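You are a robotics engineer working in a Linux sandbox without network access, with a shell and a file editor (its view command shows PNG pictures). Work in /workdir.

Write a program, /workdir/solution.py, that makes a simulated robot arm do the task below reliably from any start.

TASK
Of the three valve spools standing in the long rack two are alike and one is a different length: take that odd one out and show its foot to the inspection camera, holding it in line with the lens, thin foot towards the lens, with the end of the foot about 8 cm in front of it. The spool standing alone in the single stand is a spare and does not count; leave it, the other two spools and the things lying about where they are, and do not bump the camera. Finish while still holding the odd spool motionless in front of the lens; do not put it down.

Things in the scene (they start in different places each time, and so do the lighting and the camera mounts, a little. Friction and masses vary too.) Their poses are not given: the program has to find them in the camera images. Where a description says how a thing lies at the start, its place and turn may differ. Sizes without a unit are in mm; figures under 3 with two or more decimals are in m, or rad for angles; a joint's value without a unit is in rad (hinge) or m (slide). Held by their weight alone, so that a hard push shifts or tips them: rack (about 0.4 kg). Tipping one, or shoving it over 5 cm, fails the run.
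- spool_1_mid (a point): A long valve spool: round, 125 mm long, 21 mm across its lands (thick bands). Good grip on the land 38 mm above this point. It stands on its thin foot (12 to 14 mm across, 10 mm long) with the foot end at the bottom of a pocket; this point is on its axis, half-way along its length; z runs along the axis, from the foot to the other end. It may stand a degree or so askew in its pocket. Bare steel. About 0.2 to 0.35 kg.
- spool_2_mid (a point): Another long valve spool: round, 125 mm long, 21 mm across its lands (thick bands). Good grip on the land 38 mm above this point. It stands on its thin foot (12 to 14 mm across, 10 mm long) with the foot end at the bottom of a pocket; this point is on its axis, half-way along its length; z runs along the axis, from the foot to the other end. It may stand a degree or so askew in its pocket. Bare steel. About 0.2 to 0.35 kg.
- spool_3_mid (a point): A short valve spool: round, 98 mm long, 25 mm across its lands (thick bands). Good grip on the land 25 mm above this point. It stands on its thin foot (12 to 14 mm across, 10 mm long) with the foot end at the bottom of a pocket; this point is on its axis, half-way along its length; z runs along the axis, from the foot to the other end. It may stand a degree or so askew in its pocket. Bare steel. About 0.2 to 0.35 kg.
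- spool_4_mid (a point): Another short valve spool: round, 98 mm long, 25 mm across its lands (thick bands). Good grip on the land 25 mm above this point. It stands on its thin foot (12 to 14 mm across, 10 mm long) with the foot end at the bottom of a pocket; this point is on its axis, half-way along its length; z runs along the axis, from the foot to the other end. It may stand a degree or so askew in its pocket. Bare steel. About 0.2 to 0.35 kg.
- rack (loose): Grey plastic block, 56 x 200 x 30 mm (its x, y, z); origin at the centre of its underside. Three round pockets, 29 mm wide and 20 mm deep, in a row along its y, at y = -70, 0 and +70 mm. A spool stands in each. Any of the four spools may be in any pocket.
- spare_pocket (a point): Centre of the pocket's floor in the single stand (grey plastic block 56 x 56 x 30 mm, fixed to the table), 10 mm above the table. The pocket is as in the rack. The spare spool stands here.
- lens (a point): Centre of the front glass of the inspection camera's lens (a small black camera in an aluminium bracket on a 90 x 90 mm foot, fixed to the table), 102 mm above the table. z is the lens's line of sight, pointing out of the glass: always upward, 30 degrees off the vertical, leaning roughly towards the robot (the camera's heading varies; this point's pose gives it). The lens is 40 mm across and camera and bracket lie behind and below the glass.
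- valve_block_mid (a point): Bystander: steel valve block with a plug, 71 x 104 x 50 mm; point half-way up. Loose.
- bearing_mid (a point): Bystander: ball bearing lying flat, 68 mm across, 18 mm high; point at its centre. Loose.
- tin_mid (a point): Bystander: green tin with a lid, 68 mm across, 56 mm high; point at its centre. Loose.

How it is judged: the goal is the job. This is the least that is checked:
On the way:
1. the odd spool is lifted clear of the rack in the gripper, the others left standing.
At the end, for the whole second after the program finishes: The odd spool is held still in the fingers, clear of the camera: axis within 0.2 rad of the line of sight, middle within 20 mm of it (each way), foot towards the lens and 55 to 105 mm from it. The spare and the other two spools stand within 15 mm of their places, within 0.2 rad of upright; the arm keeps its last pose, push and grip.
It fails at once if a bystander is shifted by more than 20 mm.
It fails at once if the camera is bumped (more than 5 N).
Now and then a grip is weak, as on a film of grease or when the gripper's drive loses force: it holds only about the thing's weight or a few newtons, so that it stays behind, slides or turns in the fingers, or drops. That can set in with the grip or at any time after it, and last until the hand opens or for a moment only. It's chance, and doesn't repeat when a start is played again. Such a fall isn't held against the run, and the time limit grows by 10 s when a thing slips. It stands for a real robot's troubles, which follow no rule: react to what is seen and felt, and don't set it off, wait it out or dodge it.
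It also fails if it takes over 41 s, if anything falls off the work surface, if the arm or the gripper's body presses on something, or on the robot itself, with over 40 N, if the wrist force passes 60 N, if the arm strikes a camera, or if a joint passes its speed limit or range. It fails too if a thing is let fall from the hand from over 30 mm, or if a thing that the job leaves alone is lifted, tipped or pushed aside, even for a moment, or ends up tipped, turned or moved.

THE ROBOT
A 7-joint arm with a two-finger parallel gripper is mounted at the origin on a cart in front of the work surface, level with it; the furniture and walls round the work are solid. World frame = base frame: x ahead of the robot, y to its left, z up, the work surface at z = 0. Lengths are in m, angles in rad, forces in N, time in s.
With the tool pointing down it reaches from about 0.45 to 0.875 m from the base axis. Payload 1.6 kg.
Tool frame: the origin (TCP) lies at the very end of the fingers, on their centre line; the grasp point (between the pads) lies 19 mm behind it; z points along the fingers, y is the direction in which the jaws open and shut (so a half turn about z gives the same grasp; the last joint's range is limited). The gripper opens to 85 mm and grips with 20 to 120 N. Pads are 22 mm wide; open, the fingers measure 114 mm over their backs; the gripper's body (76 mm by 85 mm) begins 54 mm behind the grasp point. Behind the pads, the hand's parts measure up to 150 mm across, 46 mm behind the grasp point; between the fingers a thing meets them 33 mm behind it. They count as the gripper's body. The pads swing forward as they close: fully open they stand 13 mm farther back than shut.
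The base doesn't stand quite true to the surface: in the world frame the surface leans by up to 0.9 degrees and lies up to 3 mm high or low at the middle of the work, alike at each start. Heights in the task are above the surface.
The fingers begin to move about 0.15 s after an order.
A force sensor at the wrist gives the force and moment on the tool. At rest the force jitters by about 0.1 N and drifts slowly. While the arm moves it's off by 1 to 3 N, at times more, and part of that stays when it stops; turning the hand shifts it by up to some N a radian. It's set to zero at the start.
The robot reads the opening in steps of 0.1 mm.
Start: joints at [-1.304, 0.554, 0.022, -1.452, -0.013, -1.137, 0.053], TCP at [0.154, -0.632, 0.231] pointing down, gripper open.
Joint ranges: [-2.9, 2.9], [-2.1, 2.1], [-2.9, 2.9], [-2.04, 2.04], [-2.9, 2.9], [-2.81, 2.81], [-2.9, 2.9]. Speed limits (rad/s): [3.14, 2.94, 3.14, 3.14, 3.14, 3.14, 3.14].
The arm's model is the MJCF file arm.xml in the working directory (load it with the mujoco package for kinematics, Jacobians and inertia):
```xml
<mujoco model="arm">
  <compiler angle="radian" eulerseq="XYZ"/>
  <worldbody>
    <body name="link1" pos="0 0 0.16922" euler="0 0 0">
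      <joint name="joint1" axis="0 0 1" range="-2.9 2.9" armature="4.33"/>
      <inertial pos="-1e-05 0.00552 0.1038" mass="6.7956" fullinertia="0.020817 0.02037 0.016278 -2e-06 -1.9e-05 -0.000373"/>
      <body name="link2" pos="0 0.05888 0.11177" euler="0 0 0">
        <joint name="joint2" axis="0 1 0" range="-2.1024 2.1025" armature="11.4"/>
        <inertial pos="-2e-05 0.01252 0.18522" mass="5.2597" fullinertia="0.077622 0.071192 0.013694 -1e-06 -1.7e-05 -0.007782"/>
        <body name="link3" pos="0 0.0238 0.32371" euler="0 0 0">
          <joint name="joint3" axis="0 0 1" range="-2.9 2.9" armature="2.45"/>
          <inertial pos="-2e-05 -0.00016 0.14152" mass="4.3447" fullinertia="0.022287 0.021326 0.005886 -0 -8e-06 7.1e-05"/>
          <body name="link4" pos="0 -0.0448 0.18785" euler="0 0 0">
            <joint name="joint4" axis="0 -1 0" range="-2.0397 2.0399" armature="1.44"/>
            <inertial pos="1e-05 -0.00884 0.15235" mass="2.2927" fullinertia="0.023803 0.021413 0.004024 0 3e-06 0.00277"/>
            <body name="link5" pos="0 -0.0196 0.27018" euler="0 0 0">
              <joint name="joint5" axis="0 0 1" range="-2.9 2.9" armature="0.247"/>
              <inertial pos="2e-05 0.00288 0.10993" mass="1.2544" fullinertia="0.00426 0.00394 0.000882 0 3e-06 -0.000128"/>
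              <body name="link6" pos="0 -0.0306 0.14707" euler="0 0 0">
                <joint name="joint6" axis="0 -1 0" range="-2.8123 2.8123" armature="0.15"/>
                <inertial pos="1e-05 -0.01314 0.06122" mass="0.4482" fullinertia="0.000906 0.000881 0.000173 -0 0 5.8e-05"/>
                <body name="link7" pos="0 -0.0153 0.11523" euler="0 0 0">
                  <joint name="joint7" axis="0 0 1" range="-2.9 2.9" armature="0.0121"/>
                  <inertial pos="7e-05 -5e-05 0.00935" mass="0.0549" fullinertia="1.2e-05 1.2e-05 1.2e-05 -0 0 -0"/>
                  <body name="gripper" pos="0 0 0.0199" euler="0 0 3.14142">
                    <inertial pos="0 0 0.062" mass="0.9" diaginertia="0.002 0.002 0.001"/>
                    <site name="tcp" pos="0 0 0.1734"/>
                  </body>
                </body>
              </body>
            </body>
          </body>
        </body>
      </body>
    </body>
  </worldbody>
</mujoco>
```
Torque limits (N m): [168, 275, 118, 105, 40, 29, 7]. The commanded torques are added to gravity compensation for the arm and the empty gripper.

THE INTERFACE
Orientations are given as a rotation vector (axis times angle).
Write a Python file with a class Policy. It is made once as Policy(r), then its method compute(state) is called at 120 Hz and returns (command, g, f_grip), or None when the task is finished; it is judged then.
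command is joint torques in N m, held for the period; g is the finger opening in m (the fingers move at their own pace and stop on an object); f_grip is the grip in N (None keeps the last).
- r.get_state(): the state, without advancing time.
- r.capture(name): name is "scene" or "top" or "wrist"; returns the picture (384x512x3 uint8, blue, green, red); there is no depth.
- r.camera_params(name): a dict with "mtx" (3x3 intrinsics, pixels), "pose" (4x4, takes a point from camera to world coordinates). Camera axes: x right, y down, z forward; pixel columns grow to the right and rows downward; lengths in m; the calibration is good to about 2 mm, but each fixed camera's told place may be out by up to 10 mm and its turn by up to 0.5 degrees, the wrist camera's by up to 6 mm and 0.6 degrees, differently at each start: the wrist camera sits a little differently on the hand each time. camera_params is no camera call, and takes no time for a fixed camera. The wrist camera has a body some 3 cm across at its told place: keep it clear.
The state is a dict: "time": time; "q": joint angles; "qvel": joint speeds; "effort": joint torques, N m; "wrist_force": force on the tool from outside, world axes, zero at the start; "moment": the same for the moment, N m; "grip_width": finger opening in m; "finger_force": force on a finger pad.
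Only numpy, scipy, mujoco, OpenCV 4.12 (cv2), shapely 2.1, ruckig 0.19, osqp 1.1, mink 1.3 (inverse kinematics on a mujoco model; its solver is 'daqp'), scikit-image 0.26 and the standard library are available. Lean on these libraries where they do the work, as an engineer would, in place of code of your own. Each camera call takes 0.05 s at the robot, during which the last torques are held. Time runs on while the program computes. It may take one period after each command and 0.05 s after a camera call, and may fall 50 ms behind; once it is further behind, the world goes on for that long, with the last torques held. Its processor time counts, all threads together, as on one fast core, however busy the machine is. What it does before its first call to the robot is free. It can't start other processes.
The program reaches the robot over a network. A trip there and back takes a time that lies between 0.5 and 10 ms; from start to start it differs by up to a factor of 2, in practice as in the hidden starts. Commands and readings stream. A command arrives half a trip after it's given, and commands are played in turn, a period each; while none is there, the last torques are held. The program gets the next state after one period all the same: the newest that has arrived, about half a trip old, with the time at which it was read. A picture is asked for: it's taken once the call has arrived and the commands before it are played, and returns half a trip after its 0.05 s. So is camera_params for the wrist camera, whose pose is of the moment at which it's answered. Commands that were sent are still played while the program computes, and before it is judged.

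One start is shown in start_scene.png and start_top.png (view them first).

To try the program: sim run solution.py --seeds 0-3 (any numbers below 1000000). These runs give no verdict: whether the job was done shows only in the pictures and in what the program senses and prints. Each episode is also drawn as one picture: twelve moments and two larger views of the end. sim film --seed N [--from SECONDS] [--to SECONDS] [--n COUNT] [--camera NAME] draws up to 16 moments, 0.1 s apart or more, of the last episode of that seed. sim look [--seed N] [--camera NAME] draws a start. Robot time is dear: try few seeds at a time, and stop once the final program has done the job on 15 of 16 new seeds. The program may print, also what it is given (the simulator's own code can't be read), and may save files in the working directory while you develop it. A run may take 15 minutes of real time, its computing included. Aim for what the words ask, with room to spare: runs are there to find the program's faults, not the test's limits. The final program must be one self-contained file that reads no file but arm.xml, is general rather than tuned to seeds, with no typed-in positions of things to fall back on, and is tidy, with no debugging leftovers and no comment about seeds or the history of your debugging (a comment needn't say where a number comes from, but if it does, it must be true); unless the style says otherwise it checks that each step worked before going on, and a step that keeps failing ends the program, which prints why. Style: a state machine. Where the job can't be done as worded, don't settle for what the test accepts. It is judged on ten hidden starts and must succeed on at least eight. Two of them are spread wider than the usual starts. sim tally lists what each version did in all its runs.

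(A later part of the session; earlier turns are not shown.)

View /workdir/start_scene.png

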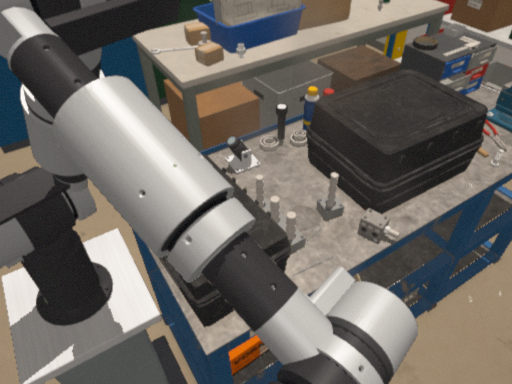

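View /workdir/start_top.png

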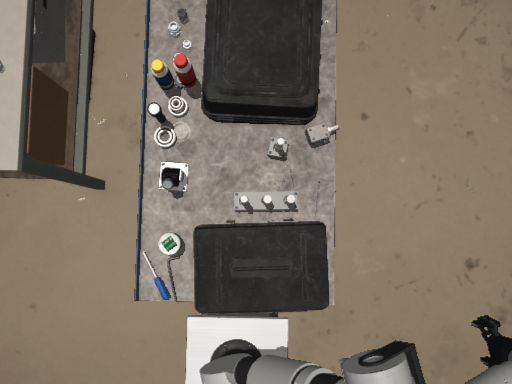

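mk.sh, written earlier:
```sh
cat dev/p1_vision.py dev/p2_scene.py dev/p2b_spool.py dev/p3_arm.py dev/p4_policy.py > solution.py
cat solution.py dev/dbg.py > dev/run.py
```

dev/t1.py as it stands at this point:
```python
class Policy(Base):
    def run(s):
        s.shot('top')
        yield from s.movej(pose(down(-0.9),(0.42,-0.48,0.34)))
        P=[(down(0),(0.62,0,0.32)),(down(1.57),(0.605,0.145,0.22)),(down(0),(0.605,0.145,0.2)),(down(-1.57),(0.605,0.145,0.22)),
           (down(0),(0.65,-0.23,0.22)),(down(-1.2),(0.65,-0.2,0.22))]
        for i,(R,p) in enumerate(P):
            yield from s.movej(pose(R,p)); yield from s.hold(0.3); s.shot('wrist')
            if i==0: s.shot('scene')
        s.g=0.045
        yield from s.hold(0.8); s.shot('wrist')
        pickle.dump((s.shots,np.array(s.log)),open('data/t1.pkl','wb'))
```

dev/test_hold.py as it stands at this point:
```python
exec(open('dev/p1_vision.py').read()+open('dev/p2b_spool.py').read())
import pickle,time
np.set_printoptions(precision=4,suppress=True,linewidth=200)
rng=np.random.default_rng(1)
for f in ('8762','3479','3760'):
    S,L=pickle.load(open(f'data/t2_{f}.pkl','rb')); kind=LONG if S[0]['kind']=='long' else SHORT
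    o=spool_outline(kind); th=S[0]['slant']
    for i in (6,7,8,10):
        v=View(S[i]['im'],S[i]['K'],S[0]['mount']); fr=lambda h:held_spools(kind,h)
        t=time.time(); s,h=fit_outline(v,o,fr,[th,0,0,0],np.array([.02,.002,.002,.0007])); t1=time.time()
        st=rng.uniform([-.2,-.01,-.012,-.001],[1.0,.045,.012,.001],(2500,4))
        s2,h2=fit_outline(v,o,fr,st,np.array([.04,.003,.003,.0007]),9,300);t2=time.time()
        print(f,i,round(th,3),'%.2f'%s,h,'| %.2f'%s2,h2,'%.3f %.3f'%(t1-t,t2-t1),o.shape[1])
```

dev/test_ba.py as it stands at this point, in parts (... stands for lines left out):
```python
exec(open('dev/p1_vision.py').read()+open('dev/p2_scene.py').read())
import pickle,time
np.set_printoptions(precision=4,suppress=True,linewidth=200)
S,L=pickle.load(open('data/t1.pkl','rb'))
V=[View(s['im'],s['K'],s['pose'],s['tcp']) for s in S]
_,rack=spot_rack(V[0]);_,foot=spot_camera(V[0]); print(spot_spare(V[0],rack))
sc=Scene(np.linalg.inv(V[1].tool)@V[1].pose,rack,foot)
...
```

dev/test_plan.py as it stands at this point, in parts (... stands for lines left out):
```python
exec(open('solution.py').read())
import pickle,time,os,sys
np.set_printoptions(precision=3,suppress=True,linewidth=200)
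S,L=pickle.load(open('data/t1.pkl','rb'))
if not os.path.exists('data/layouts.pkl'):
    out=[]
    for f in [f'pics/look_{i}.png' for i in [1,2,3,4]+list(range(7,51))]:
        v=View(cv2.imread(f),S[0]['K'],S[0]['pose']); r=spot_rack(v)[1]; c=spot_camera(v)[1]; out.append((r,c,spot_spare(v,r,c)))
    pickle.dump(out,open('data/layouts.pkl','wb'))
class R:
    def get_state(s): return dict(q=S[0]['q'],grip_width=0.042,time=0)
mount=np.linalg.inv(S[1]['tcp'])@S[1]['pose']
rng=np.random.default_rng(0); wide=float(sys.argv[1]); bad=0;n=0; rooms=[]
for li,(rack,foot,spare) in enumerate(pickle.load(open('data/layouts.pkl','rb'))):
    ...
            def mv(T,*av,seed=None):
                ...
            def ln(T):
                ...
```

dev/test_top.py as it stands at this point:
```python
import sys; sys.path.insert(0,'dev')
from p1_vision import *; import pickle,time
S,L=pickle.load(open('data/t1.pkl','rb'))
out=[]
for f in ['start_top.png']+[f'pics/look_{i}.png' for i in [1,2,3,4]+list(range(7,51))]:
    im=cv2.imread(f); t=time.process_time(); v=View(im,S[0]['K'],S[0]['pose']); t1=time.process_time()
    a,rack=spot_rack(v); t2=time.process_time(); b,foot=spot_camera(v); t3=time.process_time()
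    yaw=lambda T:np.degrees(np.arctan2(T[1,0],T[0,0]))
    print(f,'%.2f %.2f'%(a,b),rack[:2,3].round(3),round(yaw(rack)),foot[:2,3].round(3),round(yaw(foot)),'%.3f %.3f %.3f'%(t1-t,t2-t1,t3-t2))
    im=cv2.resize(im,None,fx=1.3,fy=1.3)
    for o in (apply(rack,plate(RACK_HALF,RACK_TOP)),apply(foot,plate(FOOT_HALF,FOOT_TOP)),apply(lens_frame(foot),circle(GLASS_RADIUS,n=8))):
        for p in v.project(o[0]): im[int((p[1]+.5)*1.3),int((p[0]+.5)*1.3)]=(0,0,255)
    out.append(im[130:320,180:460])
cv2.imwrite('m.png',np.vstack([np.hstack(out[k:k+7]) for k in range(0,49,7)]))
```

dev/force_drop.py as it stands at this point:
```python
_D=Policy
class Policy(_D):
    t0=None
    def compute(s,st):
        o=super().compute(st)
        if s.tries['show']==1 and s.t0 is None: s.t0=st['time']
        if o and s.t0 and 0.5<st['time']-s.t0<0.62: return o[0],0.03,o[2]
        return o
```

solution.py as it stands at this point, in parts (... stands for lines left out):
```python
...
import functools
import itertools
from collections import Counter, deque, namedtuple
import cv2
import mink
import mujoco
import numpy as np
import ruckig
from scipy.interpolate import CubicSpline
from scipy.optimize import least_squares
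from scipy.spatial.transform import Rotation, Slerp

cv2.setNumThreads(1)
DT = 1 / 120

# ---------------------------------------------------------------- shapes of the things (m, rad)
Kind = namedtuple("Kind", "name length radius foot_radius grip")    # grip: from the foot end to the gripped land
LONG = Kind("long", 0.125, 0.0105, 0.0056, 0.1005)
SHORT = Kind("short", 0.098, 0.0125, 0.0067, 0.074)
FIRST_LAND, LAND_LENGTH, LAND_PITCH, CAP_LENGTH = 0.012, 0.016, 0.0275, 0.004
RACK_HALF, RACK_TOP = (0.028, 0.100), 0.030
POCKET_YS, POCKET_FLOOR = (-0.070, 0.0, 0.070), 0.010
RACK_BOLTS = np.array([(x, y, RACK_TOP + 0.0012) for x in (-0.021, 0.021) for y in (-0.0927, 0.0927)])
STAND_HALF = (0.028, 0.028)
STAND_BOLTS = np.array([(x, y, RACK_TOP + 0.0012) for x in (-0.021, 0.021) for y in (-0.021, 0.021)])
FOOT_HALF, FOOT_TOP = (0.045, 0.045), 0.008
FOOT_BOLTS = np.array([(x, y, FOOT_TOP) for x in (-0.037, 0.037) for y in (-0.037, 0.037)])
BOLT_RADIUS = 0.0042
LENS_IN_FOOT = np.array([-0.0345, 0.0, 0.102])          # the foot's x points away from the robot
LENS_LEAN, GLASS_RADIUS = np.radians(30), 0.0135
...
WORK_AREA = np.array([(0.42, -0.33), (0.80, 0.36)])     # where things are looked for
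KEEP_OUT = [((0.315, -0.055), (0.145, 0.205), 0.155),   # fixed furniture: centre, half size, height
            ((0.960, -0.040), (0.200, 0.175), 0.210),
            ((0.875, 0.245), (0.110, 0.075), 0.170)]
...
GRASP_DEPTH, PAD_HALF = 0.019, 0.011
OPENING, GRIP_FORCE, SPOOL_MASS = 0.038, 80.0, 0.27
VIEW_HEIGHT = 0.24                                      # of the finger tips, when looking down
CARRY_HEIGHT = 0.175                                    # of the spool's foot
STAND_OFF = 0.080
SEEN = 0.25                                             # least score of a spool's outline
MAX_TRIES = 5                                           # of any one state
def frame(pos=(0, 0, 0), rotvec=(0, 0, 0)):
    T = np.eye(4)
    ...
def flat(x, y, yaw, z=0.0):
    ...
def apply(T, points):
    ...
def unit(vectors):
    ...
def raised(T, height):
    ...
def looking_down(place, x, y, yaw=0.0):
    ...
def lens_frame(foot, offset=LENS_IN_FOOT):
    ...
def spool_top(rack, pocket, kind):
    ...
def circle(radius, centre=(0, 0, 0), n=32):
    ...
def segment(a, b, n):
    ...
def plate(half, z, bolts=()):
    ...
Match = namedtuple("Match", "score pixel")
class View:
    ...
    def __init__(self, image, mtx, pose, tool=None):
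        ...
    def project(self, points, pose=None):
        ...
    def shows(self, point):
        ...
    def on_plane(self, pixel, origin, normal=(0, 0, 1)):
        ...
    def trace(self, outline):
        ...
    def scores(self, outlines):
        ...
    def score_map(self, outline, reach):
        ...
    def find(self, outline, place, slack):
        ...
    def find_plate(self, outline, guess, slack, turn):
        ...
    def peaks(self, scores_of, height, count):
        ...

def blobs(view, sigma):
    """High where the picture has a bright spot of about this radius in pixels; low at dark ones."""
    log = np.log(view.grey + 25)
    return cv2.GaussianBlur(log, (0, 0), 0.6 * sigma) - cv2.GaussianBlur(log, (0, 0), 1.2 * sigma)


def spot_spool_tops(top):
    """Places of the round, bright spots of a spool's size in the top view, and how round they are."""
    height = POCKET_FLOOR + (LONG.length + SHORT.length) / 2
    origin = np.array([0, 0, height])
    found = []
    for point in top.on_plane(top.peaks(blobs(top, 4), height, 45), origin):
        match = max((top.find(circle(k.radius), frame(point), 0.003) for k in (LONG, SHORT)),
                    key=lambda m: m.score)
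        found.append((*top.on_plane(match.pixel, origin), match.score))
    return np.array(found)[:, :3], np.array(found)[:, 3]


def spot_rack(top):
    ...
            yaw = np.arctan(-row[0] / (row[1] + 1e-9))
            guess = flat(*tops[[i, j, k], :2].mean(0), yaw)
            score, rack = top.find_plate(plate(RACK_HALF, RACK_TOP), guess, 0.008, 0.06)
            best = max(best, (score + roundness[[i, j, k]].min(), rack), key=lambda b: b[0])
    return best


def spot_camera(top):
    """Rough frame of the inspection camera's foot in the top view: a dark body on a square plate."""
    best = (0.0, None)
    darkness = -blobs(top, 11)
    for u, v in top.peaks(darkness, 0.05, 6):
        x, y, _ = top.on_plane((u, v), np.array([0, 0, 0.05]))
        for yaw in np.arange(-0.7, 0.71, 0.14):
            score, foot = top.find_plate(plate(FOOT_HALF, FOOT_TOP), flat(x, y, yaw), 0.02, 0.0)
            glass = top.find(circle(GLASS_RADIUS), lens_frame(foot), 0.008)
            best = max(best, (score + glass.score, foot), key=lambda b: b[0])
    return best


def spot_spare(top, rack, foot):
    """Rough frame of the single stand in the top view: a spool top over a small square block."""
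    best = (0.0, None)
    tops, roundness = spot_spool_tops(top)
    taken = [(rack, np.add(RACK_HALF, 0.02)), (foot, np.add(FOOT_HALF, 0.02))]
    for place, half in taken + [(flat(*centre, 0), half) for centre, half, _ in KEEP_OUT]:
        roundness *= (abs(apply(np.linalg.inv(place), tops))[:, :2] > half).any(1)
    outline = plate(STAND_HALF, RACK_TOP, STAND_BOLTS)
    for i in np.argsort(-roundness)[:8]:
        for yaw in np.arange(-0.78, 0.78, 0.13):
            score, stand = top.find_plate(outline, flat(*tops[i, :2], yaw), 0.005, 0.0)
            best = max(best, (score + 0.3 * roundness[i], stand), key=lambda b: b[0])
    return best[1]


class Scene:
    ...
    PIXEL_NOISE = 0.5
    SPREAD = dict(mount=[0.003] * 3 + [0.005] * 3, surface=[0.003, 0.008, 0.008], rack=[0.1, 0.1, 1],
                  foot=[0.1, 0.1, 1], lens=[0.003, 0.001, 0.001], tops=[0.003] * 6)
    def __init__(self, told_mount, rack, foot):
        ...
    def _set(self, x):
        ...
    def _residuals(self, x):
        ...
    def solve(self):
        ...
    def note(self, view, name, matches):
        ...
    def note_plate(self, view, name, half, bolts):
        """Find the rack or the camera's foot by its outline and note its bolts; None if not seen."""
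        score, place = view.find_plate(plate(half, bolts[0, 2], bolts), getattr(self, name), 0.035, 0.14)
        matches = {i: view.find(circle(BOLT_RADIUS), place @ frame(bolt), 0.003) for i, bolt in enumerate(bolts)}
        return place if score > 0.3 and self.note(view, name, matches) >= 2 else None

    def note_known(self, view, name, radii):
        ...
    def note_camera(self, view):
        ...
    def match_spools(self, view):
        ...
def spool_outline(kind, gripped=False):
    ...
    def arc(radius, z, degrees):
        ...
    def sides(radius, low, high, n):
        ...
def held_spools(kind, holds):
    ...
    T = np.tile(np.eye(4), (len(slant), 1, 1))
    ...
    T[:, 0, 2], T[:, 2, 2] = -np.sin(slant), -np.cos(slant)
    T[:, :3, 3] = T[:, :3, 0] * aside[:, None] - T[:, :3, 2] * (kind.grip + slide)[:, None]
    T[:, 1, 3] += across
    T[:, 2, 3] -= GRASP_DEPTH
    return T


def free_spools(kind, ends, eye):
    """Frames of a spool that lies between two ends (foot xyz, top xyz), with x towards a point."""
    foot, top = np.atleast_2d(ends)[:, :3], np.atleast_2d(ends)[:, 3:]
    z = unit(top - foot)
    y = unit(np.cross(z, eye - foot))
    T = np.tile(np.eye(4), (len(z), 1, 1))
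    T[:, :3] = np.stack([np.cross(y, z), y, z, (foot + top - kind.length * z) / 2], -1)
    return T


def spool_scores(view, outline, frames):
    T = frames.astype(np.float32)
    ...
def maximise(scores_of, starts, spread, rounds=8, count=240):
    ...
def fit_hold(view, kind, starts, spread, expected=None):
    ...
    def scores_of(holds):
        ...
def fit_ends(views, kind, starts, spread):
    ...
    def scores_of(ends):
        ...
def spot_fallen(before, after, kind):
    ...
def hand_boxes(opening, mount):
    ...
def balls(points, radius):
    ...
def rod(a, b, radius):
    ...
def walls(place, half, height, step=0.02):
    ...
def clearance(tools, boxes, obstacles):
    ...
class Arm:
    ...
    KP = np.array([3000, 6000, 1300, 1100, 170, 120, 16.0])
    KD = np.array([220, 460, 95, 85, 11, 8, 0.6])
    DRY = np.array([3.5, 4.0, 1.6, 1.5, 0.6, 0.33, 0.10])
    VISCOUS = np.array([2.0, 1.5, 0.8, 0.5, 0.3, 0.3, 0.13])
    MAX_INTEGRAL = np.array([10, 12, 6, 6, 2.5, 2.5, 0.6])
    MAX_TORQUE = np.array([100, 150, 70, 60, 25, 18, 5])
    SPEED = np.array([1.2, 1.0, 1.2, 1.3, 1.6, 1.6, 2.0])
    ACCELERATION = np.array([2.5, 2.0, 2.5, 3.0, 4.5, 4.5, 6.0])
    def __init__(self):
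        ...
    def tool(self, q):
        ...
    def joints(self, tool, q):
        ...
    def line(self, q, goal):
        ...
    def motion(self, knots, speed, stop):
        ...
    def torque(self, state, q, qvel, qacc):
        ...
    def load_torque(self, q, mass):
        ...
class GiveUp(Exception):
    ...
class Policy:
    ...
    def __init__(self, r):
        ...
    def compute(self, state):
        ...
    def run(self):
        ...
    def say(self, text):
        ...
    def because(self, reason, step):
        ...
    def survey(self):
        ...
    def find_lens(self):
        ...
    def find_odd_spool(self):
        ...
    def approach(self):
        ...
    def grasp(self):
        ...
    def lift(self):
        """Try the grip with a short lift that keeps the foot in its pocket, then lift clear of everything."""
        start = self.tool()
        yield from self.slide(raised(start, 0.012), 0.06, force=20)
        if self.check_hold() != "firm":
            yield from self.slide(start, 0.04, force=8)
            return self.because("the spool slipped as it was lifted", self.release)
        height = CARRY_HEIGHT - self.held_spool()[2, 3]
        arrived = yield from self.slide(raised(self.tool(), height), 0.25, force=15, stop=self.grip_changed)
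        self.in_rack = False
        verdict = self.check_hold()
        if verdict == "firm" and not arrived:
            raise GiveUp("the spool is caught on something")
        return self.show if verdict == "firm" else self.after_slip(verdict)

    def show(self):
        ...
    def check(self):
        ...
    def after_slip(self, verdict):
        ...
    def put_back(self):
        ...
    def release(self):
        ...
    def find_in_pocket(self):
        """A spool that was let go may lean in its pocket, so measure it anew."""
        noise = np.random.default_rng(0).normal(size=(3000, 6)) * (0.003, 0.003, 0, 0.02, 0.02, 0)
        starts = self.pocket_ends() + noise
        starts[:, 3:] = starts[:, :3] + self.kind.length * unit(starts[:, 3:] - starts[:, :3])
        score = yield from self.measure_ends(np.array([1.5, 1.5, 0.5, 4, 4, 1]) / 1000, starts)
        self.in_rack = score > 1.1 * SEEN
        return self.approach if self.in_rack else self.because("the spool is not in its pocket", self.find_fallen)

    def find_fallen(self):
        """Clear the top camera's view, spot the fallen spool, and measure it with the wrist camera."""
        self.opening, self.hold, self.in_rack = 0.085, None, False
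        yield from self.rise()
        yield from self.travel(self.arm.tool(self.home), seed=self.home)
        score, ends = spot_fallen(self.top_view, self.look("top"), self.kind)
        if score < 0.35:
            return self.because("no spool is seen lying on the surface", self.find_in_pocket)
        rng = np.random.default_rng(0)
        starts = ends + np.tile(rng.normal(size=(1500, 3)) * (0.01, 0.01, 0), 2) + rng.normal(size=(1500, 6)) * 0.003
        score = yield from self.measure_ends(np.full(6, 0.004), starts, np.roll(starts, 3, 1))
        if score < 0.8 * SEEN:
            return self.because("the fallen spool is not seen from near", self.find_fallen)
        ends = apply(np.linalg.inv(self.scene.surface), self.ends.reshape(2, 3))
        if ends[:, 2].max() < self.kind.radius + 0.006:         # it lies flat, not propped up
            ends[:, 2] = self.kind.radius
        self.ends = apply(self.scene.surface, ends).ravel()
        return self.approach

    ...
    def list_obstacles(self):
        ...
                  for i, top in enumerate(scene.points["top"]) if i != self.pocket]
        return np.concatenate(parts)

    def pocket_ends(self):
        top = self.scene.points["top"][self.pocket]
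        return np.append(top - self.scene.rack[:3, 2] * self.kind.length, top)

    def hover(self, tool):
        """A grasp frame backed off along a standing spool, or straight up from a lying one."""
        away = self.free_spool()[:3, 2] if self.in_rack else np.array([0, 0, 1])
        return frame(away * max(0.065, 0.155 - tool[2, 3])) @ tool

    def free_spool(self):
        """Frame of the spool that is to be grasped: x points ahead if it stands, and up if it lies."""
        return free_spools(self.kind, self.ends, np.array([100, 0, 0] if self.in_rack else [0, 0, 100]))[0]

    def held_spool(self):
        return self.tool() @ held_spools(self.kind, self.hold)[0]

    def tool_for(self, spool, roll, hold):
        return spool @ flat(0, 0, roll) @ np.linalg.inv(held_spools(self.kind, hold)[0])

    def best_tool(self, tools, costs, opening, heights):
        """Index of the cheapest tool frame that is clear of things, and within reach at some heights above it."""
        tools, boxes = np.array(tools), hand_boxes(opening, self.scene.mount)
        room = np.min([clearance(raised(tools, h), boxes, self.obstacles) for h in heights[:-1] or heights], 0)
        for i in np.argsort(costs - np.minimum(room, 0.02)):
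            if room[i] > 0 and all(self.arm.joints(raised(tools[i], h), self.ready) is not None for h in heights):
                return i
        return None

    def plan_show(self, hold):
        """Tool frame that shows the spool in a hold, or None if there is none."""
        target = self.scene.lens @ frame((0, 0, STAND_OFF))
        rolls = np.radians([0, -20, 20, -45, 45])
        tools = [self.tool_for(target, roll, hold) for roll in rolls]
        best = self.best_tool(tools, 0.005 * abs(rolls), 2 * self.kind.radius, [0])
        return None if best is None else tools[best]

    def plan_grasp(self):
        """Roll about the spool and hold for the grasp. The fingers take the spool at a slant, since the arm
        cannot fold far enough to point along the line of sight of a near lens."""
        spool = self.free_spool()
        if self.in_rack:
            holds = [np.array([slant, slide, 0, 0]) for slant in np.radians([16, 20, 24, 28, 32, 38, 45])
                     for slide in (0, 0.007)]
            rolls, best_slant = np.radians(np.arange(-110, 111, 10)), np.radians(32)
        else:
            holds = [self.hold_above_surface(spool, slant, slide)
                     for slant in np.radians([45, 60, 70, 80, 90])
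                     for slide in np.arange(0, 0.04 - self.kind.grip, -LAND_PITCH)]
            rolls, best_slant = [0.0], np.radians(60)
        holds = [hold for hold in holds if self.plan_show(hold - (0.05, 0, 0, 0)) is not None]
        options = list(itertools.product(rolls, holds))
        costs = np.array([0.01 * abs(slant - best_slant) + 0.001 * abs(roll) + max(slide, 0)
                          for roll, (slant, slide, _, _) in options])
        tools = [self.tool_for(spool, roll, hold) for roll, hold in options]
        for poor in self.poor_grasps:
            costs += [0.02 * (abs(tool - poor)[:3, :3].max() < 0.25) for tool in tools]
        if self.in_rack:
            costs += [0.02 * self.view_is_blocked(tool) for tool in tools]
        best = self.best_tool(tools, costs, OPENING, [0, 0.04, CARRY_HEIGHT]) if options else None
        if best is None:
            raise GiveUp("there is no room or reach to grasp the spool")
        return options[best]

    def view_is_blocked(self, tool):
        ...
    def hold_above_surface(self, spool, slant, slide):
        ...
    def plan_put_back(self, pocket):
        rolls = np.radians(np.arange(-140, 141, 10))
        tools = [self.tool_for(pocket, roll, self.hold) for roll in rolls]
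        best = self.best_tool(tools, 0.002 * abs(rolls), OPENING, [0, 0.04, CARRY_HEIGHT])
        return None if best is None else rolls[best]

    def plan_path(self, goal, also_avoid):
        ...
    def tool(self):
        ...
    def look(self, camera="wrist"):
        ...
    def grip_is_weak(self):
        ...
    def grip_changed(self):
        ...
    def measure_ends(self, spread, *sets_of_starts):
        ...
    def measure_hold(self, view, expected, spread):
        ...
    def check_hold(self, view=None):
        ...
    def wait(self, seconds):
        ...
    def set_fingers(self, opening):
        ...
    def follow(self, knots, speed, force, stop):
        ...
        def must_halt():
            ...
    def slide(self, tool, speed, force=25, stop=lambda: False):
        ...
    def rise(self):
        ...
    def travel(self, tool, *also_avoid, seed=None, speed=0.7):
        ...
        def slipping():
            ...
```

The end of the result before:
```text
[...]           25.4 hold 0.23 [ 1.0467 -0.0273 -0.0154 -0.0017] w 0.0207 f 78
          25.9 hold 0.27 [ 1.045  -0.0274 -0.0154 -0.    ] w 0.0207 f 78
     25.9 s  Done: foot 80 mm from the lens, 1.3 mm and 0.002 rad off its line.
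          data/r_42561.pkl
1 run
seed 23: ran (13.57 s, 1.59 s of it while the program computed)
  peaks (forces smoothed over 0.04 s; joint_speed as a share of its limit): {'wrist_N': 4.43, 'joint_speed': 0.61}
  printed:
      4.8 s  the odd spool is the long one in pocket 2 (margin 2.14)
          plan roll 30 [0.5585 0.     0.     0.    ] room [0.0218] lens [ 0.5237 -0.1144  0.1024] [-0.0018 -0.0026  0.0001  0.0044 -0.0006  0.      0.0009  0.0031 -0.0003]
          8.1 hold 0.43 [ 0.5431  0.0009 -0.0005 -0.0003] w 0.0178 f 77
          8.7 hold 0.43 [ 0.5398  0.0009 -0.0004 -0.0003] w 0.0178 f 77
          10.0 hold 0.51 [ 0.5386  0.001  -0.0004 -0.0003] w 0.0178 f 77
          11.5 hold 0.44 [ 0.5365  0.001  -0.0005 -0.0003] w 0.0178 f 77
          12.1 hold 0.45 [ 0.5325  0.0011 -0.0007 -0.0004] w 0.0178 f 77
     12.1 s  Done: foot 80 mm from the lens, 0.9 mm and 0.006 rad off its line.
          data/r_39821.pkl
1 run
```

```bash
cd /workdir; python - <<'E'
exec(open('solution.py').read())
import pickle
np.set_printoptions(precision=3,suppress=True)
S,L=pickle.load(open('data/t1.pkl','rb'))
v=View(cv2.imread('pics/look_7.png'),S[0]['K'],S[0]['pose']); tops,r=spot_spool_tops(v)
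for i in np.argsort(-r)[:20]:
    print(tops[i],round(r[i],2),[round(max(v.find_plate(plate(STAND_HALF, RACK_TOP, STAND_BOLTS), flat(*tops[i, :2], yaw), sl, 0.0)[0] for yaw in np.arange(-0.78, 0.78, 0.13)),2) for sl in (0.005,0.01)])
print(v.on_plane((246,141),np.array([0,0,.12])))
E
sed -i 's/s.n<=3/s.n<=7/' dev/force_slip.py; cat dev/run.py dev/force_slip.py > dev/run_slip.py; sim run dev/run_slip.py --seeds 23,24 | grep -v drawn
```

```text
[0.767 0.293 0.121] 0.94 [0.21, 0.25]
[0.558 0.102 0.121] 0.93 [0.23, 0.25]
[ 0.603 -0.22   0.121] 0.9 [0.3, 0.3]
[ 0.598 -0.083  0.121] 0.9 [0.29, 0.29]
[ 0.605 -0.156  0.121] 0.9 [0.17, 0.21]
[ 0.471 -0.221  0.121] 0.44 [0.13, 0.14]
[ 0.755 -0.197  0.121] 0.43 [0.2, 0.2]
[0.544 0.297 0.121] 0.41 [0.16, 0.18]
[ 0.538 -0.072  0.121] 0.41 [0.2, 0.2]
[ 0.546 -0.176  0.121] 0.4 [0.29, 0.29]
[0.726 0.296 0.121] 0.39 [0.11, 0.19]
[ 0.428 -0.248  0.121] 0.39 [0.12, 0.13]
[0.422 0.296 0.121] 0.37 [0.16, 0.16]
[ 0.467 -0.146  0.121] 0.35 [0.1, 0.2]
[ 0.722 -0.143  0.121] 0.34 [0.21, 0.21]
[ 0.695 -0.187  0.121] 0.34 [0.11, 0.19]
[0.45  0.07  0.121] 0.33 [0.13, 0.19]
[ 0.561 -0.244  0.121] 0.33 [0.23, 0.23]
[ 0.464 -0.097  0.121] 0.3 [0.13, 0.13]
[0.502 0.297 0.121] 0.29 [0.18, 0.18]
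[0.708 0.018 0.12 ]
seed 23: ran (18.29 s, 1.87 s of it while the program computed)
  peaks (forces smoothed over 0.04 s; joint_speed as a share of its limit): {'wrist_N': 4.51, 'joint_speed': 0.61}
  printed:
      4.8 s  the odd spool is the long one in pocket 2 (margin 2.20)
          plan roll 30 [0.5585 0.     0.     0.    ] room [0.0218] lens [ 0.5238 -0.1145  0.1024] [-0.0017 -0.0027  0.0001  0.0042 -0.0007 -0.      0.0008  0.0031 -0.0003]
          8.1 hold 0.43 [ 0.5585  0.0001 -0.0007 -0.0003] w 0.0178 f 79
          8.7 hold 0.39 [ 0.5591  0.0011 -0.0005 -0.0003] w 0.0176 f 78
          9.9 hold 0.49 [ 0.5536  0.0016 -0.0004 -0.0003] w 0.0176 f 78
          11.5 hold 0.46 [ 0.55    0.0013 -0.0002 -0.0003] w 0.0176 f 78
     12.1 s  the spool fell; next: find_fallen
          fallen 0.99 [ 0.5007 -0.0636  0.0105  0.6161 -0.0158  0.0105]
          ends 0.28 [ 0.4979 -0.0564  0.0046  0.6125 -0.011   0.0133]
          ends 0.22 [ 0.6122 -0.0083  0.0037  0.4918 -0.0597  0.0083]
     16.7 s  Gave up: there is no room or reach to grasp the spool.
          data/r_39821.pkl
seed 24: ran (18.43 s, 1.62 s of it while the program computed)
  peaks (forces smoothed over 0.04 s; joint_speed as a share of its limit): {'wrist_N': 5.25, 'joint_speed': 0.61}
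  printed:
      4.9 s  the odd spool is the short one in pocket 3 (margin 0.61)
          plan roll 50 [0.5585 0.     0.     0.    ] room [0.0268] lens [ 0.5649 -0.2111  0.0988] [ 0.0037  0.0032 -0.0014 -0.0032  0.0039  0.0008 -0.0023  0.0051  0.0036]
          8.4 hold 0.40 [ 0.5431  0.0008 -0.0007  0.0004] w 0.0221 f 78
          9.0 hold 0.47 [ 0.5406  0.0009 -0.0009  0.0004] w 0.0221 f 78
          10.2 hold 0.53 [ 0.5384  0.0009 -0.001   0.0004] w 0.0221 f 78
          12.0 hold 0.46 [ 0.5376  0.001  -0.0012  0.0004] w 0.0221 f 78
     12.6 s  the spool fell; next: find_fallen
          fallen 1.00 [ 0.5551 -0.1837  0.0125  0.4703 -0.1347  0.0125]
          ends 0.29 [ 0.5637 -0.1987  0.0114  0.4798 -0.1525  0.0058]
          ends 0.26 [ 0.484  -0.1558  0.0043  0.5636 -0.1981  0.0102]
     16.9 s  Gave up: there is no room or reach to grasp the spool.
          data/r_44092.pkl
2 run
```

```bash
cd /workdir; python - <<'E'
s=open('dev/p1_vision.py').read()
a=s.index('def spot_spool_tops'); b=s.index('def spot_camera')
s=s[:a]+'''def match_top(top, point):
    """Best match of either kind of spool top near a point in the top view."""
    return max((top.find(circle(kind.radius), frame(point), 0.008) for kind in (LONG, SHORT)), key=lambda m: m.score)


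def spot_spool_tops(top):
    """Places of the roundest bright spots of a spool's size in the top view, and how round they are."""
    origin = np.array([0, 0, TOPS_HEIGHT])
    matches = [match_top(top, p) for p in top.on_plane(top.peaks(blobs(top, 4), TOPS_HEIGHT, 60), origin)]
    matches = sorted(matches, key=lambda m: -m.score)[:12]
    return top.on_plane([m.pixel for m in matches], origin), np.array([m.score for m in matches])


def spot_rack(top):
    """Score and rough frame of the rack in the top view: three spool tops in a row over the block's outline."""
    best = (0.0, None)
    for a, b in itertools.combinations(spot_spool_tops(top)[0], 2):
        a, b = sorted((a, b), key=lambda p: p[1])
        for i, k in itertools.combinations(range(3), 2):        # the pockets that these two might stand in
            if abs(np.linalg.norm(b - a) - (POCKET_YS[k] - POCKET_YS[i])) < 0.014:
                middle = (a + b) / 2 - unit(b - a) * (POCKET_YS[i] + POCKET_YS[k]) / 2
                guess = flat(*middle[:2], np.arctan2(a[0] - b[0], b[1] - a[1]))
                score, rack = top.find_plate(plate(RACK_HALF, RACK_TOP), guess, 0.008, 0.08)
                score += np.mean([match_top(top, apply(rack, (0, y, TOPS_HEIGHT))).score for y in POCKET_YS])
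                best = max(best, (score, rack), key=lambda b: b[0])
    return best


'''+s[b:]
s=s.replace('RACK_BOLTS = ','TOPS_HEIGHT = POCKET_FLOOR + (LONG.length + SHORT.length) / 2\nRACK_BOLTS = ',1)
s=s.replace('"""Rough frame of the inspection camera\'s foot in the top view: a dark body on a square plate."""','"""Score and rough frame of the inspection camera\'s foot in the top view: a dark body on a square plate."""')
open('dev/p1_vision.py','w').write(s)
s=open('dev/p2_scene.py').read()
s=s.replace('score + 0.3 * roundness[i]','score + 0.5 * roundness[i]')
open('dev/p2_scene.py','w').write(s)
E
sh dev/mk.sh; python - <<'E'
exec(open('solution.py').read())
import pickle,time,glob
np.set_printoptions(precision=3,suppress=True)
S,L=pickle.load(open('data/t1.pkl','rb')); sc=[]
for i,(r,c,sp) in zip([1,2,3,4]+list(range(7,51)),pickle.load(open('data/layouts.pkl','rb'))):
    v=View(cv2.imread(f'pics/look_{i}.png'),S[0]['K'],S[0]['pose']); t=time.time()
    a,r2=spot_rack(v); sp2=spot_spare(v,r2,c); sc.append((a,time.time()-t))
    if abs(r2-r)[:3,3].max()>0.004 or abs(r2-r).max()>0.04 or abs(sp2-sp)[:3,3].max()>0.006: print(i,r[:2,3],r2[:2,3],abs(r2-r).max(),sp[:2,3],sp2[:2,3])
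print(np.min(sc,0),np.max(sc,0))
E
cat > dev/force_weak.py <<'E'
_D=Policy
class Policy(_D):
    t0=None; done=False; n=0
    def compute(s,st):
        real=st['finger_force']
        if s.t0 is None and s.tries[WHEN]==1: s.t0=st['time']
        weak=s.t0 is not None and not s.done and st['time']>s.t0+DELAY
        if weak and s.opening>0: s.done=True; weak=False
        if weak:
            st=dict(st); st['finger_force']=78
            if st['grip_width']>0.016: st['grip_width']=s.held_width
        o=super().compute(st)
        if weak and o:
            s.n+=1
            g=getattr(s,'g',2*s.kind.radius-0.0015)
            if s.n>30 and s.n%2==0 and real>TARGET: g+=0.00001*min(real/TARGET,4)
            s.g=g
            if s.n%60==0: print('         weak %.1f g %.4f f %.1f'%(st['time'],g,real))
            return o[0],g,20
        return o
E
(cat dev/run.py; echo "WHEN='lift';DELAY=0.9;TARGET=3"; cat dev/force_weak.py) > dev/run_weak.py; sim run dev/run_weak.py --seeds 25 | grep -v drawn
```

```text
1 [0.599 0.136] [0.601 0.141] 0.018423411315396737 [0.735 0.014] [0.735 0.014]
19 [ 0.544 -0.174] [ 0.543 -0.187] 0.013007466966546893 [ 0.666 -0.014] [ 0.666 -0.014]
20 [ 0.626 -0.172] [ 0.633 -0.174] 0.019946558806835255 [ 0.72  -0.006] [ 0.72  -0.006]
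28 [0.588 0.116] [0.584 0.105] 0.010926591606466654 [ 0.695 -0.032] [ 0.695 -0.032]
43 [0.607 0.08 ] [0.605 0.077] 0.05314243324772147 [ 0.707 -0.063] [ 0.707 -0.063]
49 [0.528 0.158] [0.526 0.159] 0.05160255427427993 [ 0.719 -0.031] [ 0.719 -0.031]
[1.165 0.222] [1.525 0.455]
seed 25: stopped at 41.00 s: out of time (41.0 s, 3.25 s of it while the program computed)
  peaks (forces smoothed over 0.04 s; joint_speed as a share of its limit): {'wrist_N': 4.41, 'joint_speed': 0.61}
  printed:
      4.8 s  the odd spool is the long one in pocket 2 (margin 2.14)
          plan roll -10 [0.5585 0.     0.     0.    ] room [0.0209] lens [ 0.494  -0.1191  0.1003] [ 0.0035 -0.0027 -0.0019  0.0005  0.0035  0.0007 -0.001   0.0048 -0.0002]
          8.3 hold 0.32 [ 0.5613 -0.0001 -0.0011 -0.0001] w 0.0180 f 78
          9.0 hold 0.34 [ 0.5589 -0.0001 -0.0014 -0.0002] w 0.0180 f 78
             weak 9.9 g 0.0201 f 16.9
          10.2 hold 0.36 [ 0.5568 -0.0003 -0.0014  0.0003] w 0.0180 f 78
             weak 10.6 g 0.0206 f 0.0
             weak 11.1 g 0.0206 f 0.0
             weak 11.6 g 0.0206 f 0.0
          11.7 hold 0.03 [ 0.5545 -0.0002 -0.0015 -0.0006] w 0.0180 f 78
     11.7 s  the grip is not firm (unseen); next: put_back
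             weak 12.2 g 0.0206 f 0.0
             weak 12.7 g 0.0206 f 0.0
             weak 13.2 g 0.0206 f 0.0
             weak 13.7 g 0.0206 f 0.0
             weak 14.2 g 0.0206 f 0.0
             weak 14.7 g 0.0206 f 0.0
          14.7 hold 0.02 [ 0.5567  0.0001 -0.0013  0.0007] w 0.0180 f 78
             weak 15.4 g 0.0206 f 0.0
             weak 15.9 g 0.0206 f 0.0
             weak 16.4 g 0.0206 f 0.0
          ends 0.21 [0.5611 0.0937 0.0086 0.5958 0.0558 0.1239]
     20.4 s  the spool is not in its pocket; next: find_fallen
          fallen 0.97 [ 0.6409 -0.0248  0.0105  0.5648  0.0743  0.0105]
          ends 0.09 [ 0.6033 -0.0277  0.0097  0.5297  0.08    0.0141]
          ends 0.08 [ 0.5403  0.0619  0.015   0.6128 -0.0285  0.0227]
     25.7 s  the fallen spool is not seen from near; next: find_fallen
          fallen 0.97 [ 0.6409 -0.0248  0.0105  0.5648  0.0743  0.0105]
          ends 0.09 [ 0.6204 -0.0364  0.0029  0.5284  0.0766  0.0224]
          ends 0.09 [ 0.5376  0.0525  0.0167  0.6198 -0.0196  0.025 ]
     31.0 s  the fallen spool is not seen from near; next: find_fallen
          fallen 0.97 [ 0.6409 -0.0248  0.0105  0.5648  0.0743  0.0105]
          ends 0.09 [ 0.614  -0.0179  0.0062  0.5248  0.0768  0.0231]
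          ends 0.08 [ 0.5384  0.0656  0.015   0.6119 -0.0335  0.0166]
     36.2 s  the fallen spool is not seen from near; next: find_fallen
          fallen 0.97 [ 0.6409 -0.0248  0.0105  0.5648  0.0743  0.0105]
1 run
```

```bash
cd /workdir; sim film --seed 25 --from 22.2 --to 25.4 --n 4 --camera top;  sim film --seed 25 --from 24.4 --to 25.4 --n 2 --camera wrist; ls -t pics | head -3
```

```text
picture: /workdir/pics/part_2_25.png
picture: /workdir/pics/part_3_25.png
part_3_25.png
part_2_25.png
film_36_25.png
```

View /workdir/pics/part_2_25.png

View /workdir/pics/part_3_25.png

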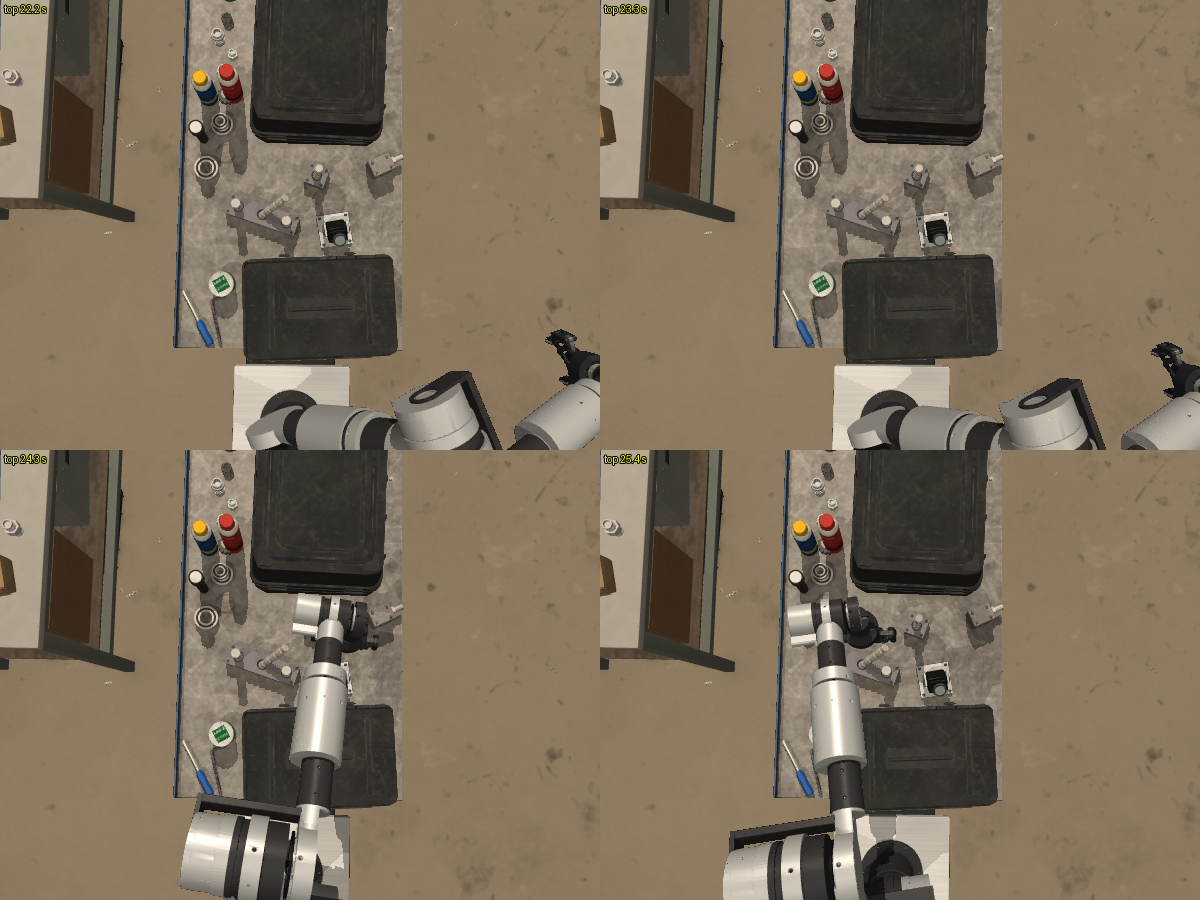

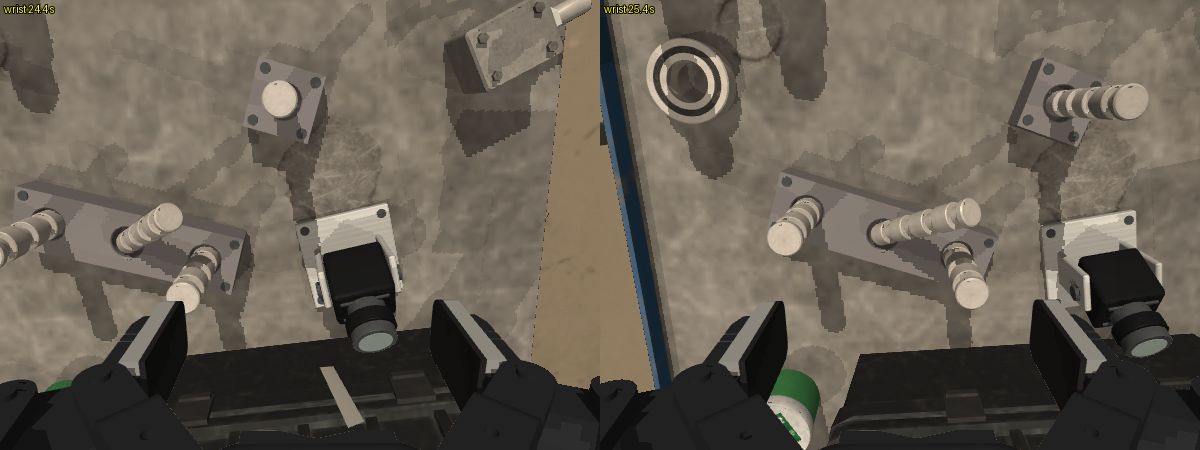

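```bash
cd /workdir; python - <<'E'
s=open('dev/p1_vision.py').read()
a=s.index('                guess = flat(*middle[:2]'); b=s.index('                best = max(best, (score, rack)')
s=s[:a]+'''                matches = [match_top(top, middle + unit(b - a) * y) for y in POCKET_YS]
                middle = np.mean([top.on_plane(m.pixel, middle) for m in matches], 0)
                guess = flat(*middle[:2], np.arctan2(a[0] - b[0], b[1] - a[1]))
                score, rack = top.find_plate(plate(RACK_HALF, RACK_TOP), guess, 0.008, 0.08)
                score += np.mean([m.score for m in matches])
'''+s[b:]
s=s.replace('''DT = 1 / 120
''','''DT = 1 / 120
UP = np.array([0.0, 0.0, 1.0])
''')
open('dev/p1_vision.py','w').write(s)
s=open('dev/p2_scene.py').read()
s=s.replace('getattr(self, name), 0.035, 0.14','getattr(self, name), 0.04, 0.14')
open('dev/p2_scene.py','w').write(s)
s=open('dev/p4_policy.py').read()
def rep(a,b):
    global s
    assert a in s,a
    s=s.replace(a,b)
def cut(a,b,new):
    global s
    i=s.index(a); j=s.index(b,i); s=s[:i]+new+s[j:]
cut('        """A spool that was let go may lean','        self.in_rack = score','''        """A spool that was let go or fell back may lean far over in its pocket, so measure it anew."""
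        rng, count = np.random.default_rng(0), 9000
        lean, heading = rng.uniform(0, 0.85, count), rng.uniform(0, 2 * np.pi, count)
        axes = np.c_[np.sin(lean) * np.cos(heading), np.sin(lean) * np.sin(heading), np.cos(lean)]
        mouth = apply(self.scene.rack, (0, POCKET_YS[self.pocket], RACK_TOP)) + rng.normal(size=(count, 3)) * 0.002
        feet = mouth - axes * (RACK_TOP - POCKET_FLOOR)
        score = yield from self.measure_ends(np.array([2, 2, 2, 4, 4, 3]) / 1000,
                                             np.c_[feet, feet + axes * self.kind.length])
''')
rep('''        if score < 0.35:
            return self.because("no spool is seen lying on the surface", self.find_in_pocket)
''','''        pocket = apply(self.scene.rack, (0, POCKET_YS[self.pocket], 0))
        at_pocket = np.linalg.norm(ends.reshape(2, 3) - pocket, axis=1).min() < 0.045
        if self.tries["find_in_pocket"] < self.tries["find_fallen"] and (score < 0.5 or at_pocket):
            return self.because("the spool may have fallen into its pocket", self.find_in_pocket)
''')
rep('''        yield from self.slide(raised(start, 0.012), 0.06, force=20)
''','''        yield from self.slide(frame(0.012 * self.way_out()) @ start, 0.06, force=20)
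''')
rep('''        height = CARRY_HEIGHT - self.held_spool()[2, 3]
''','''        if self.way_out()[2] < 0.99:                # a leaning spool would jam if it went straight up
            yield from self.slide(frame(0.03 * self.way_out()) @ start, 0.06, force=15)
        height = CARRY_HEIGHT - self.held_spool()[2, 3]
''')
cut('    def hover(self','    def free_spool','''    def way_out(self):
        """Direction in which the hand leaves the grasp: along a spool in its pocket, straight up from a lying one."""
        return self.free_spool()[:3, 2] if self.in_rack else UP

    def hover(self, tool):
        return frame(self.way_out() * max(0.065, 0.155 - tool[2, 3])) @ tool

''')
cut('    def best_tool(','    def plan_show','''    def best_tool(self, tools, costs, opening, shifts):
        """Index of the cheapest tool frame that is clear of things and within reach, at each of some shifts."""
        tools, boxes = np.array(tools), hand_boxes(opening, self.scene.mount)
        room = np.min([clearance(frame(shift) @ tools, boxes, self.obstacles) for shift in shifts], 0)
        for i in np.argsort(costs - np.minimum(room, 0.02)):
            if room[i] > 0 and all(self.arm.joints(frame(s) @ tools[i], self.ready) is not None for s in shifts):
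                return i
        return None

''')
rep("2 * self.kind.radius, [0])","2 * self.kind.radius, [0 * UP])")
rep("        best = self.best_tool(tools, costs, OPENING, [0, 0.04, CARRY_HEIGHT]) if options else None","        shifts = [0 * UP, 0.04 * self.way_out(), CARRY_HEIGHT * UP]\n        best = self.best_tool(tools, costs, OPENING, shifts) if options else None")
rep("OPENING, [0, 0.04, CARRY_HEIGHT])","OPENING, np.outer((0, 0.04, CARRY_HEIGHT), UP))")
rep("np.radians(np.arange(-110, 111, 10)), np","np.radians(np.arange(-160, 161, 10)), np")
rep("costs += [0.02 * self.view_is_blocked(tool) for tool in tools]","costs += [0.02 * self.view_is_blocked(tool) + 0.05 * max(0.75 + tool[2, 2], 0) for tool in tools]")
rep('np.array([100, 0, 0] if self.in_rack else [0, 0, 100])','100 * (np.array([1, 0, 0]) if self.in_rack else UP)')
open('dev/p4_policy.py','w').write(s)
s=open('dev/force_weak.py').read()
s=s.replace("2*s.kind.radius-0.0015)","2*s.kind.radius-0.001)").replace("if s.n>30 and s.n%2==0 and real>TARGET: g+=0.00001*min(real/TARGET,4)","if s.n>30 and s.n%3==0 and real>TARGET: g+=0.000002*min(real-TARGET+1,12)")
s=s.replace("if st['grip_width']>0.016: st['grip_width']=s.held_width","if real>0.2: s.ok=st['time']\n            if st['time']-getattr(s,'ok',0)>0.25: s.done=True").replace("if weak and o:","if weak and o and not s.done:")
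open('dev/force_weak.py','w').write(s)
E
sh dev/mk.sh;  python dev/test_plan.py 1 | grep -v tight; python - <<'E'
exec(open('solution.py').read())
import pickle,time,glob
np.set_printoptions(precision=3,suppress=True)
S,L=pickle.load(open('data/t1.pkl','rb')); sc=[]
for i,(r,c,sp) in zip([1,2,3,4]+list(range(7,51)),pickle.load(open('data/layouts.pkl','rb'))):
    v=View(cv2.imread(f'pics/look_{i}.png'),S[0]['K'],S[0]['pose']); t=time.time()
    a,r2=spot_rack(v); sp2=spot_spare(v,r2,c); sc.append((a,time.time()-t))
    if abs(r2-r)[:3,3].max()>0.004 or abs(r2-r).max()>0.06 or abs(sp2-sp)[:3,3].max()>0.006: print(i,r[:2,3],r2[:2,3],abs(r2-r).max(),sp[:2,3],sp2[:2,3])
print(np.min(sc,0),np.max(sc,0))
E
(cat dev/run.py; echo "WHEN='lift';DELAY=0.1;TARGET=5"; cat dev/force_weak.py) > dev/run_weak.py; sim run dev/run_weak.py --seeds 25 | grep -v drawn
sed "s/s.tries\['show'\]==1/s.tries['lift']==1/; s/0.5<st/0.95<st/; s/<0.62/<1.07/" dev/force_drop.py > dev/fd3.py; cat dev/run.py dev/fd3.py > dev/run_drop.py;  sim run dev/run_drop.py --seeds 25,26 | grep -v drawn
```

```text
0 288 [0.005 0.02  0.021]
[1.219 0.218] [1.532 0.428]
seed 25: ran (16.6 s, 2.05 s of it while the program computed)
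  peaks (forces smoothed over 0.04 s; joint_speed as a share of its limit): {'wrist_N': 4.34, 'joint_speed': 0.61}
  printed:
      4.8 s  the odd spool is the long one in pocket 2 (margin 2.19)
          plan roll -10 [0.5585 0.     0.     0.    ] room [0.021] lens [ 0.494  -0.1191  0.1004] [ 0.0033 -0.0027 -0.0019  0.0003  0.0041  0.0009 -0.001   0.0044  0.    ]
          8.3 hold 0.32 [ 0.56    0.0001 -0.0011 -0.0003] w 0.0180 f 78
          9.0 hold 0.35 [ 0.5573  0.0001 -0.0014 -0.    ] w 0.0201 f 78
             weak 9.2 g 0.0201 f 8.4
             weak 9.8 g 0.0202 f 5.8
          10.2 hold 0.35 [ 0.5513  0.0009 -0.0013  0.0003] w 0.0203 f 78
             weak 10.4 g 0.0203 f 4.7
             weak 10.9 g 0.0203 f 4.7
             weak 11.4 g 0.0203 f 5.0
          11.7 hold 0.48 [ 0.4786  0.0003 -0.0014  0.0002] w 0.0203 f 78
             weak 12.1 g 0.0203 f 4.9
          12.3 hold 0.48 [ 0.4789  0.0003 -0.0014  0.0002] w 0.0203 f 78
     12.3 s  foot 81 mm from the lens, 2.9 mm and 0.072 rad off its line; next: show
             weak 12.8 g 0.0203 f 5.0
             weak 13.3 g 0.0203 f 5.0
          13.3 hold 0.47 [ 0.473   0.0005 -0.0017  0.0002] w 0.0203 f 78
          13.9 hold 0.49 [ 0.4691  0.0006 -0.0019  0.0002] w 0.0203 f 78
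     13.9 s  the grip is not firm (shifted); next: show
             weak 14.1 g 0.0203 f 5.0
          14.5 hold 0.49 [ 0.4661  0.0006 -0.002   0.0002] w 0.0203 f 78
             weak 14.8 g 0.0203 f 5.0
          15.1 hold 0.50 [ 0.4629  0.0006 -0.0021  0.0002] w 0.0203 f 78
     15.1 s  Done: foot 80 mm from the lens, 0.2 mm and 0.006 rad off its line.
          data/r_77253.pkl
1 run
seed 25: ran (26.12 s, 2.49 s of it while the program computed)
  peaks (forces smoothed over 0.04 s; joint_speed as a share of its limit): {'wrist_N': 6.22, 'joint_speed': 0.61}
  printed:
      4.9 s  the odd spool is the long one in pocket 2 (margin 2.19)
          plan roll -10 [0.5585 0.     0.     0.    ] room [0.021] lens [ 0.494  -0.1191  0.1004] [ 0.0034 -0.0028 -0.0019  0.0002  0.0037  0.0008 -0.001   0.0044  0.0001]
          8.4 hold 0.33 [ 0.5597 -0.     -0.001  -0.0002] w 0.0180 f 78
          9.1 hold 0.35 [ 0.5557  0.0001 -0.0014 -0.0002] w 0.0180 f 78
          9.8 hold 0.43 [0.5297 0.0408 0.0024 0.0003] w 0.0117 f 78
      9.8 s  the grip is not firm (shifted); next: put_back
          12.2 hold 0.30 [0.5239 0.041  0.0021 0.0005] w 0.0097 f 77
          ends 0.45 [0.5662 0.0902 0.008  0.5646 0.089  0.1315]
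          plan roll -20 [0.5585 0.     0.     0.    ] room [0.0218] lens [ 0.494  -0.1191  0.0989] [ 0.003  -0.003  -0.0003  0.0009  0.0047  0.0022 -0.0025  0.0043 -0.0003]
          20.7 hold 0.34 [ 0.5442 -0.0008  0.      0.0004] w 0.0181 f 78
          21.4 hold 0.35 [ 0.5406 -0.0009 -0.0004  0.0001] w 0.0181 f 78
          22.6 hold 0.36 [ 0.5383 -0.0005 -0.0003  0.0002] w 0.0181 f 78
          24.1 hold 0.47 [ 0.5372 -0.0007 -0.0007  0.0001] w 0.0181 f 78
          24.7 hold 0.47 [ 0.5376 -0.0007 -0.0009  0.0001] w 0.0181 f 78
     24.7 s  Done: foot 80 mm from the lens, 0.6 mm and 0.001 rad off its line.
          data/r_77253.pkl
seed 26: ran (37.23 s, 3.94 s of it while the program computed)
  peaks (forces smoothed over 0.04 s; joint_speed as a share of its limit): {'wrist_N': 30.19, 'joint_speed': 0.61}
  printed:
      4.8 s  the odd spool is the long one in pocket 1 (margin 1.71)
          plan roll -10 [0.5585 0.     0.     0.    ] room [0.0215] lens [ 0.5064 -0.2337  0.0998] [ 0.0007 -0.0051 -0.0022  0.0034  0.0018  0.0005 -0.0007  0.0064  0.0008]
          8.3 hold 0.50 [ 0.5377  0.0006 -0.0002  0.0001] w 0.0178 f 78
          9.0 hold 0.51 [ 0.5337  0.0006 -0.0001  0.0002] w 0.0178 f 78
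          9.7 hold 0.37 [ 0.5348  0.058   0.002  -0.0004] w 0.0092 f 0
      9.7 s  the spool fell; next: find_fallen
          fallen 0.55 [ 0.5801 -0.0091  0.0105  0.4646  0.0388  0.0105]
     11.7 s  the spool may have fallen into its pocket; next: find_in_pocket
          ends 0.36 [ 0.5698 -0.0152  0.0054  0.4911  0.0209  0.1016]
          plan roll -10 [0.7854 0.     0.     0.    ] room [0.0116] lens [ 0.5063 -0.2337  0.0969] [-0.0007 -0.0053  0.0004  0.0049  0.0071 -0.0064 -0.0034  0.0069  0.0003]
     16.7 s  the hand met something on the way down; next: release
          ends 0.34 [ 0.5682 -0.0146  0.0079  0.4928  0.0201  0.0991]
          plan roll -10 [0.7854 0.     0.     0.    ] room [0.0113] lens [ 0.5063 -0.2337  0.0969] [-0.0007 -0.0053  0.0004  0.0049  0.0071 -0.0064 -0.0034  0.0069  0.0003]
     21.9 s  the hand met something on the way down; next: release
          ends 0.34 [ 0.5675 -0.0138  0.0105  0.4941  0.0196  0.0986]
          plan roll -10 [0.7854 0.     0.     0.    ] room [0.0111] lens [ 0.5063 -0.2337  0.0969] [-0.0007 -0.0053  0.0004  0.0049  0.0071 -0.0064 -0.0034  0.0069  0.0003]
     27.2 s  the hand met something on the way down; next: release
          ends 0.35 [ 0.567  -0.014   0.0098  0.4944  0.0196  0.0988]
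          plan roll 10 [0.7854 0.007  0.     0.    ] room [0.011] lens [ 0.5063 -0.2337  0.0969] [-0.0007 -0.0053  0.0004  0.0049  0.0071 -0.0064 -0.0034  0.0069  0.0003]
     32.1 s  the hand met something on the way down; next: release
          ends 0.35 [ 0.572  -0.0158  0.0045  0.4895  0.0218  0.1045]
     35.5 s  Gave up: step 'approach' keeps failing.
          data/r_71579.pkl
2 run
```

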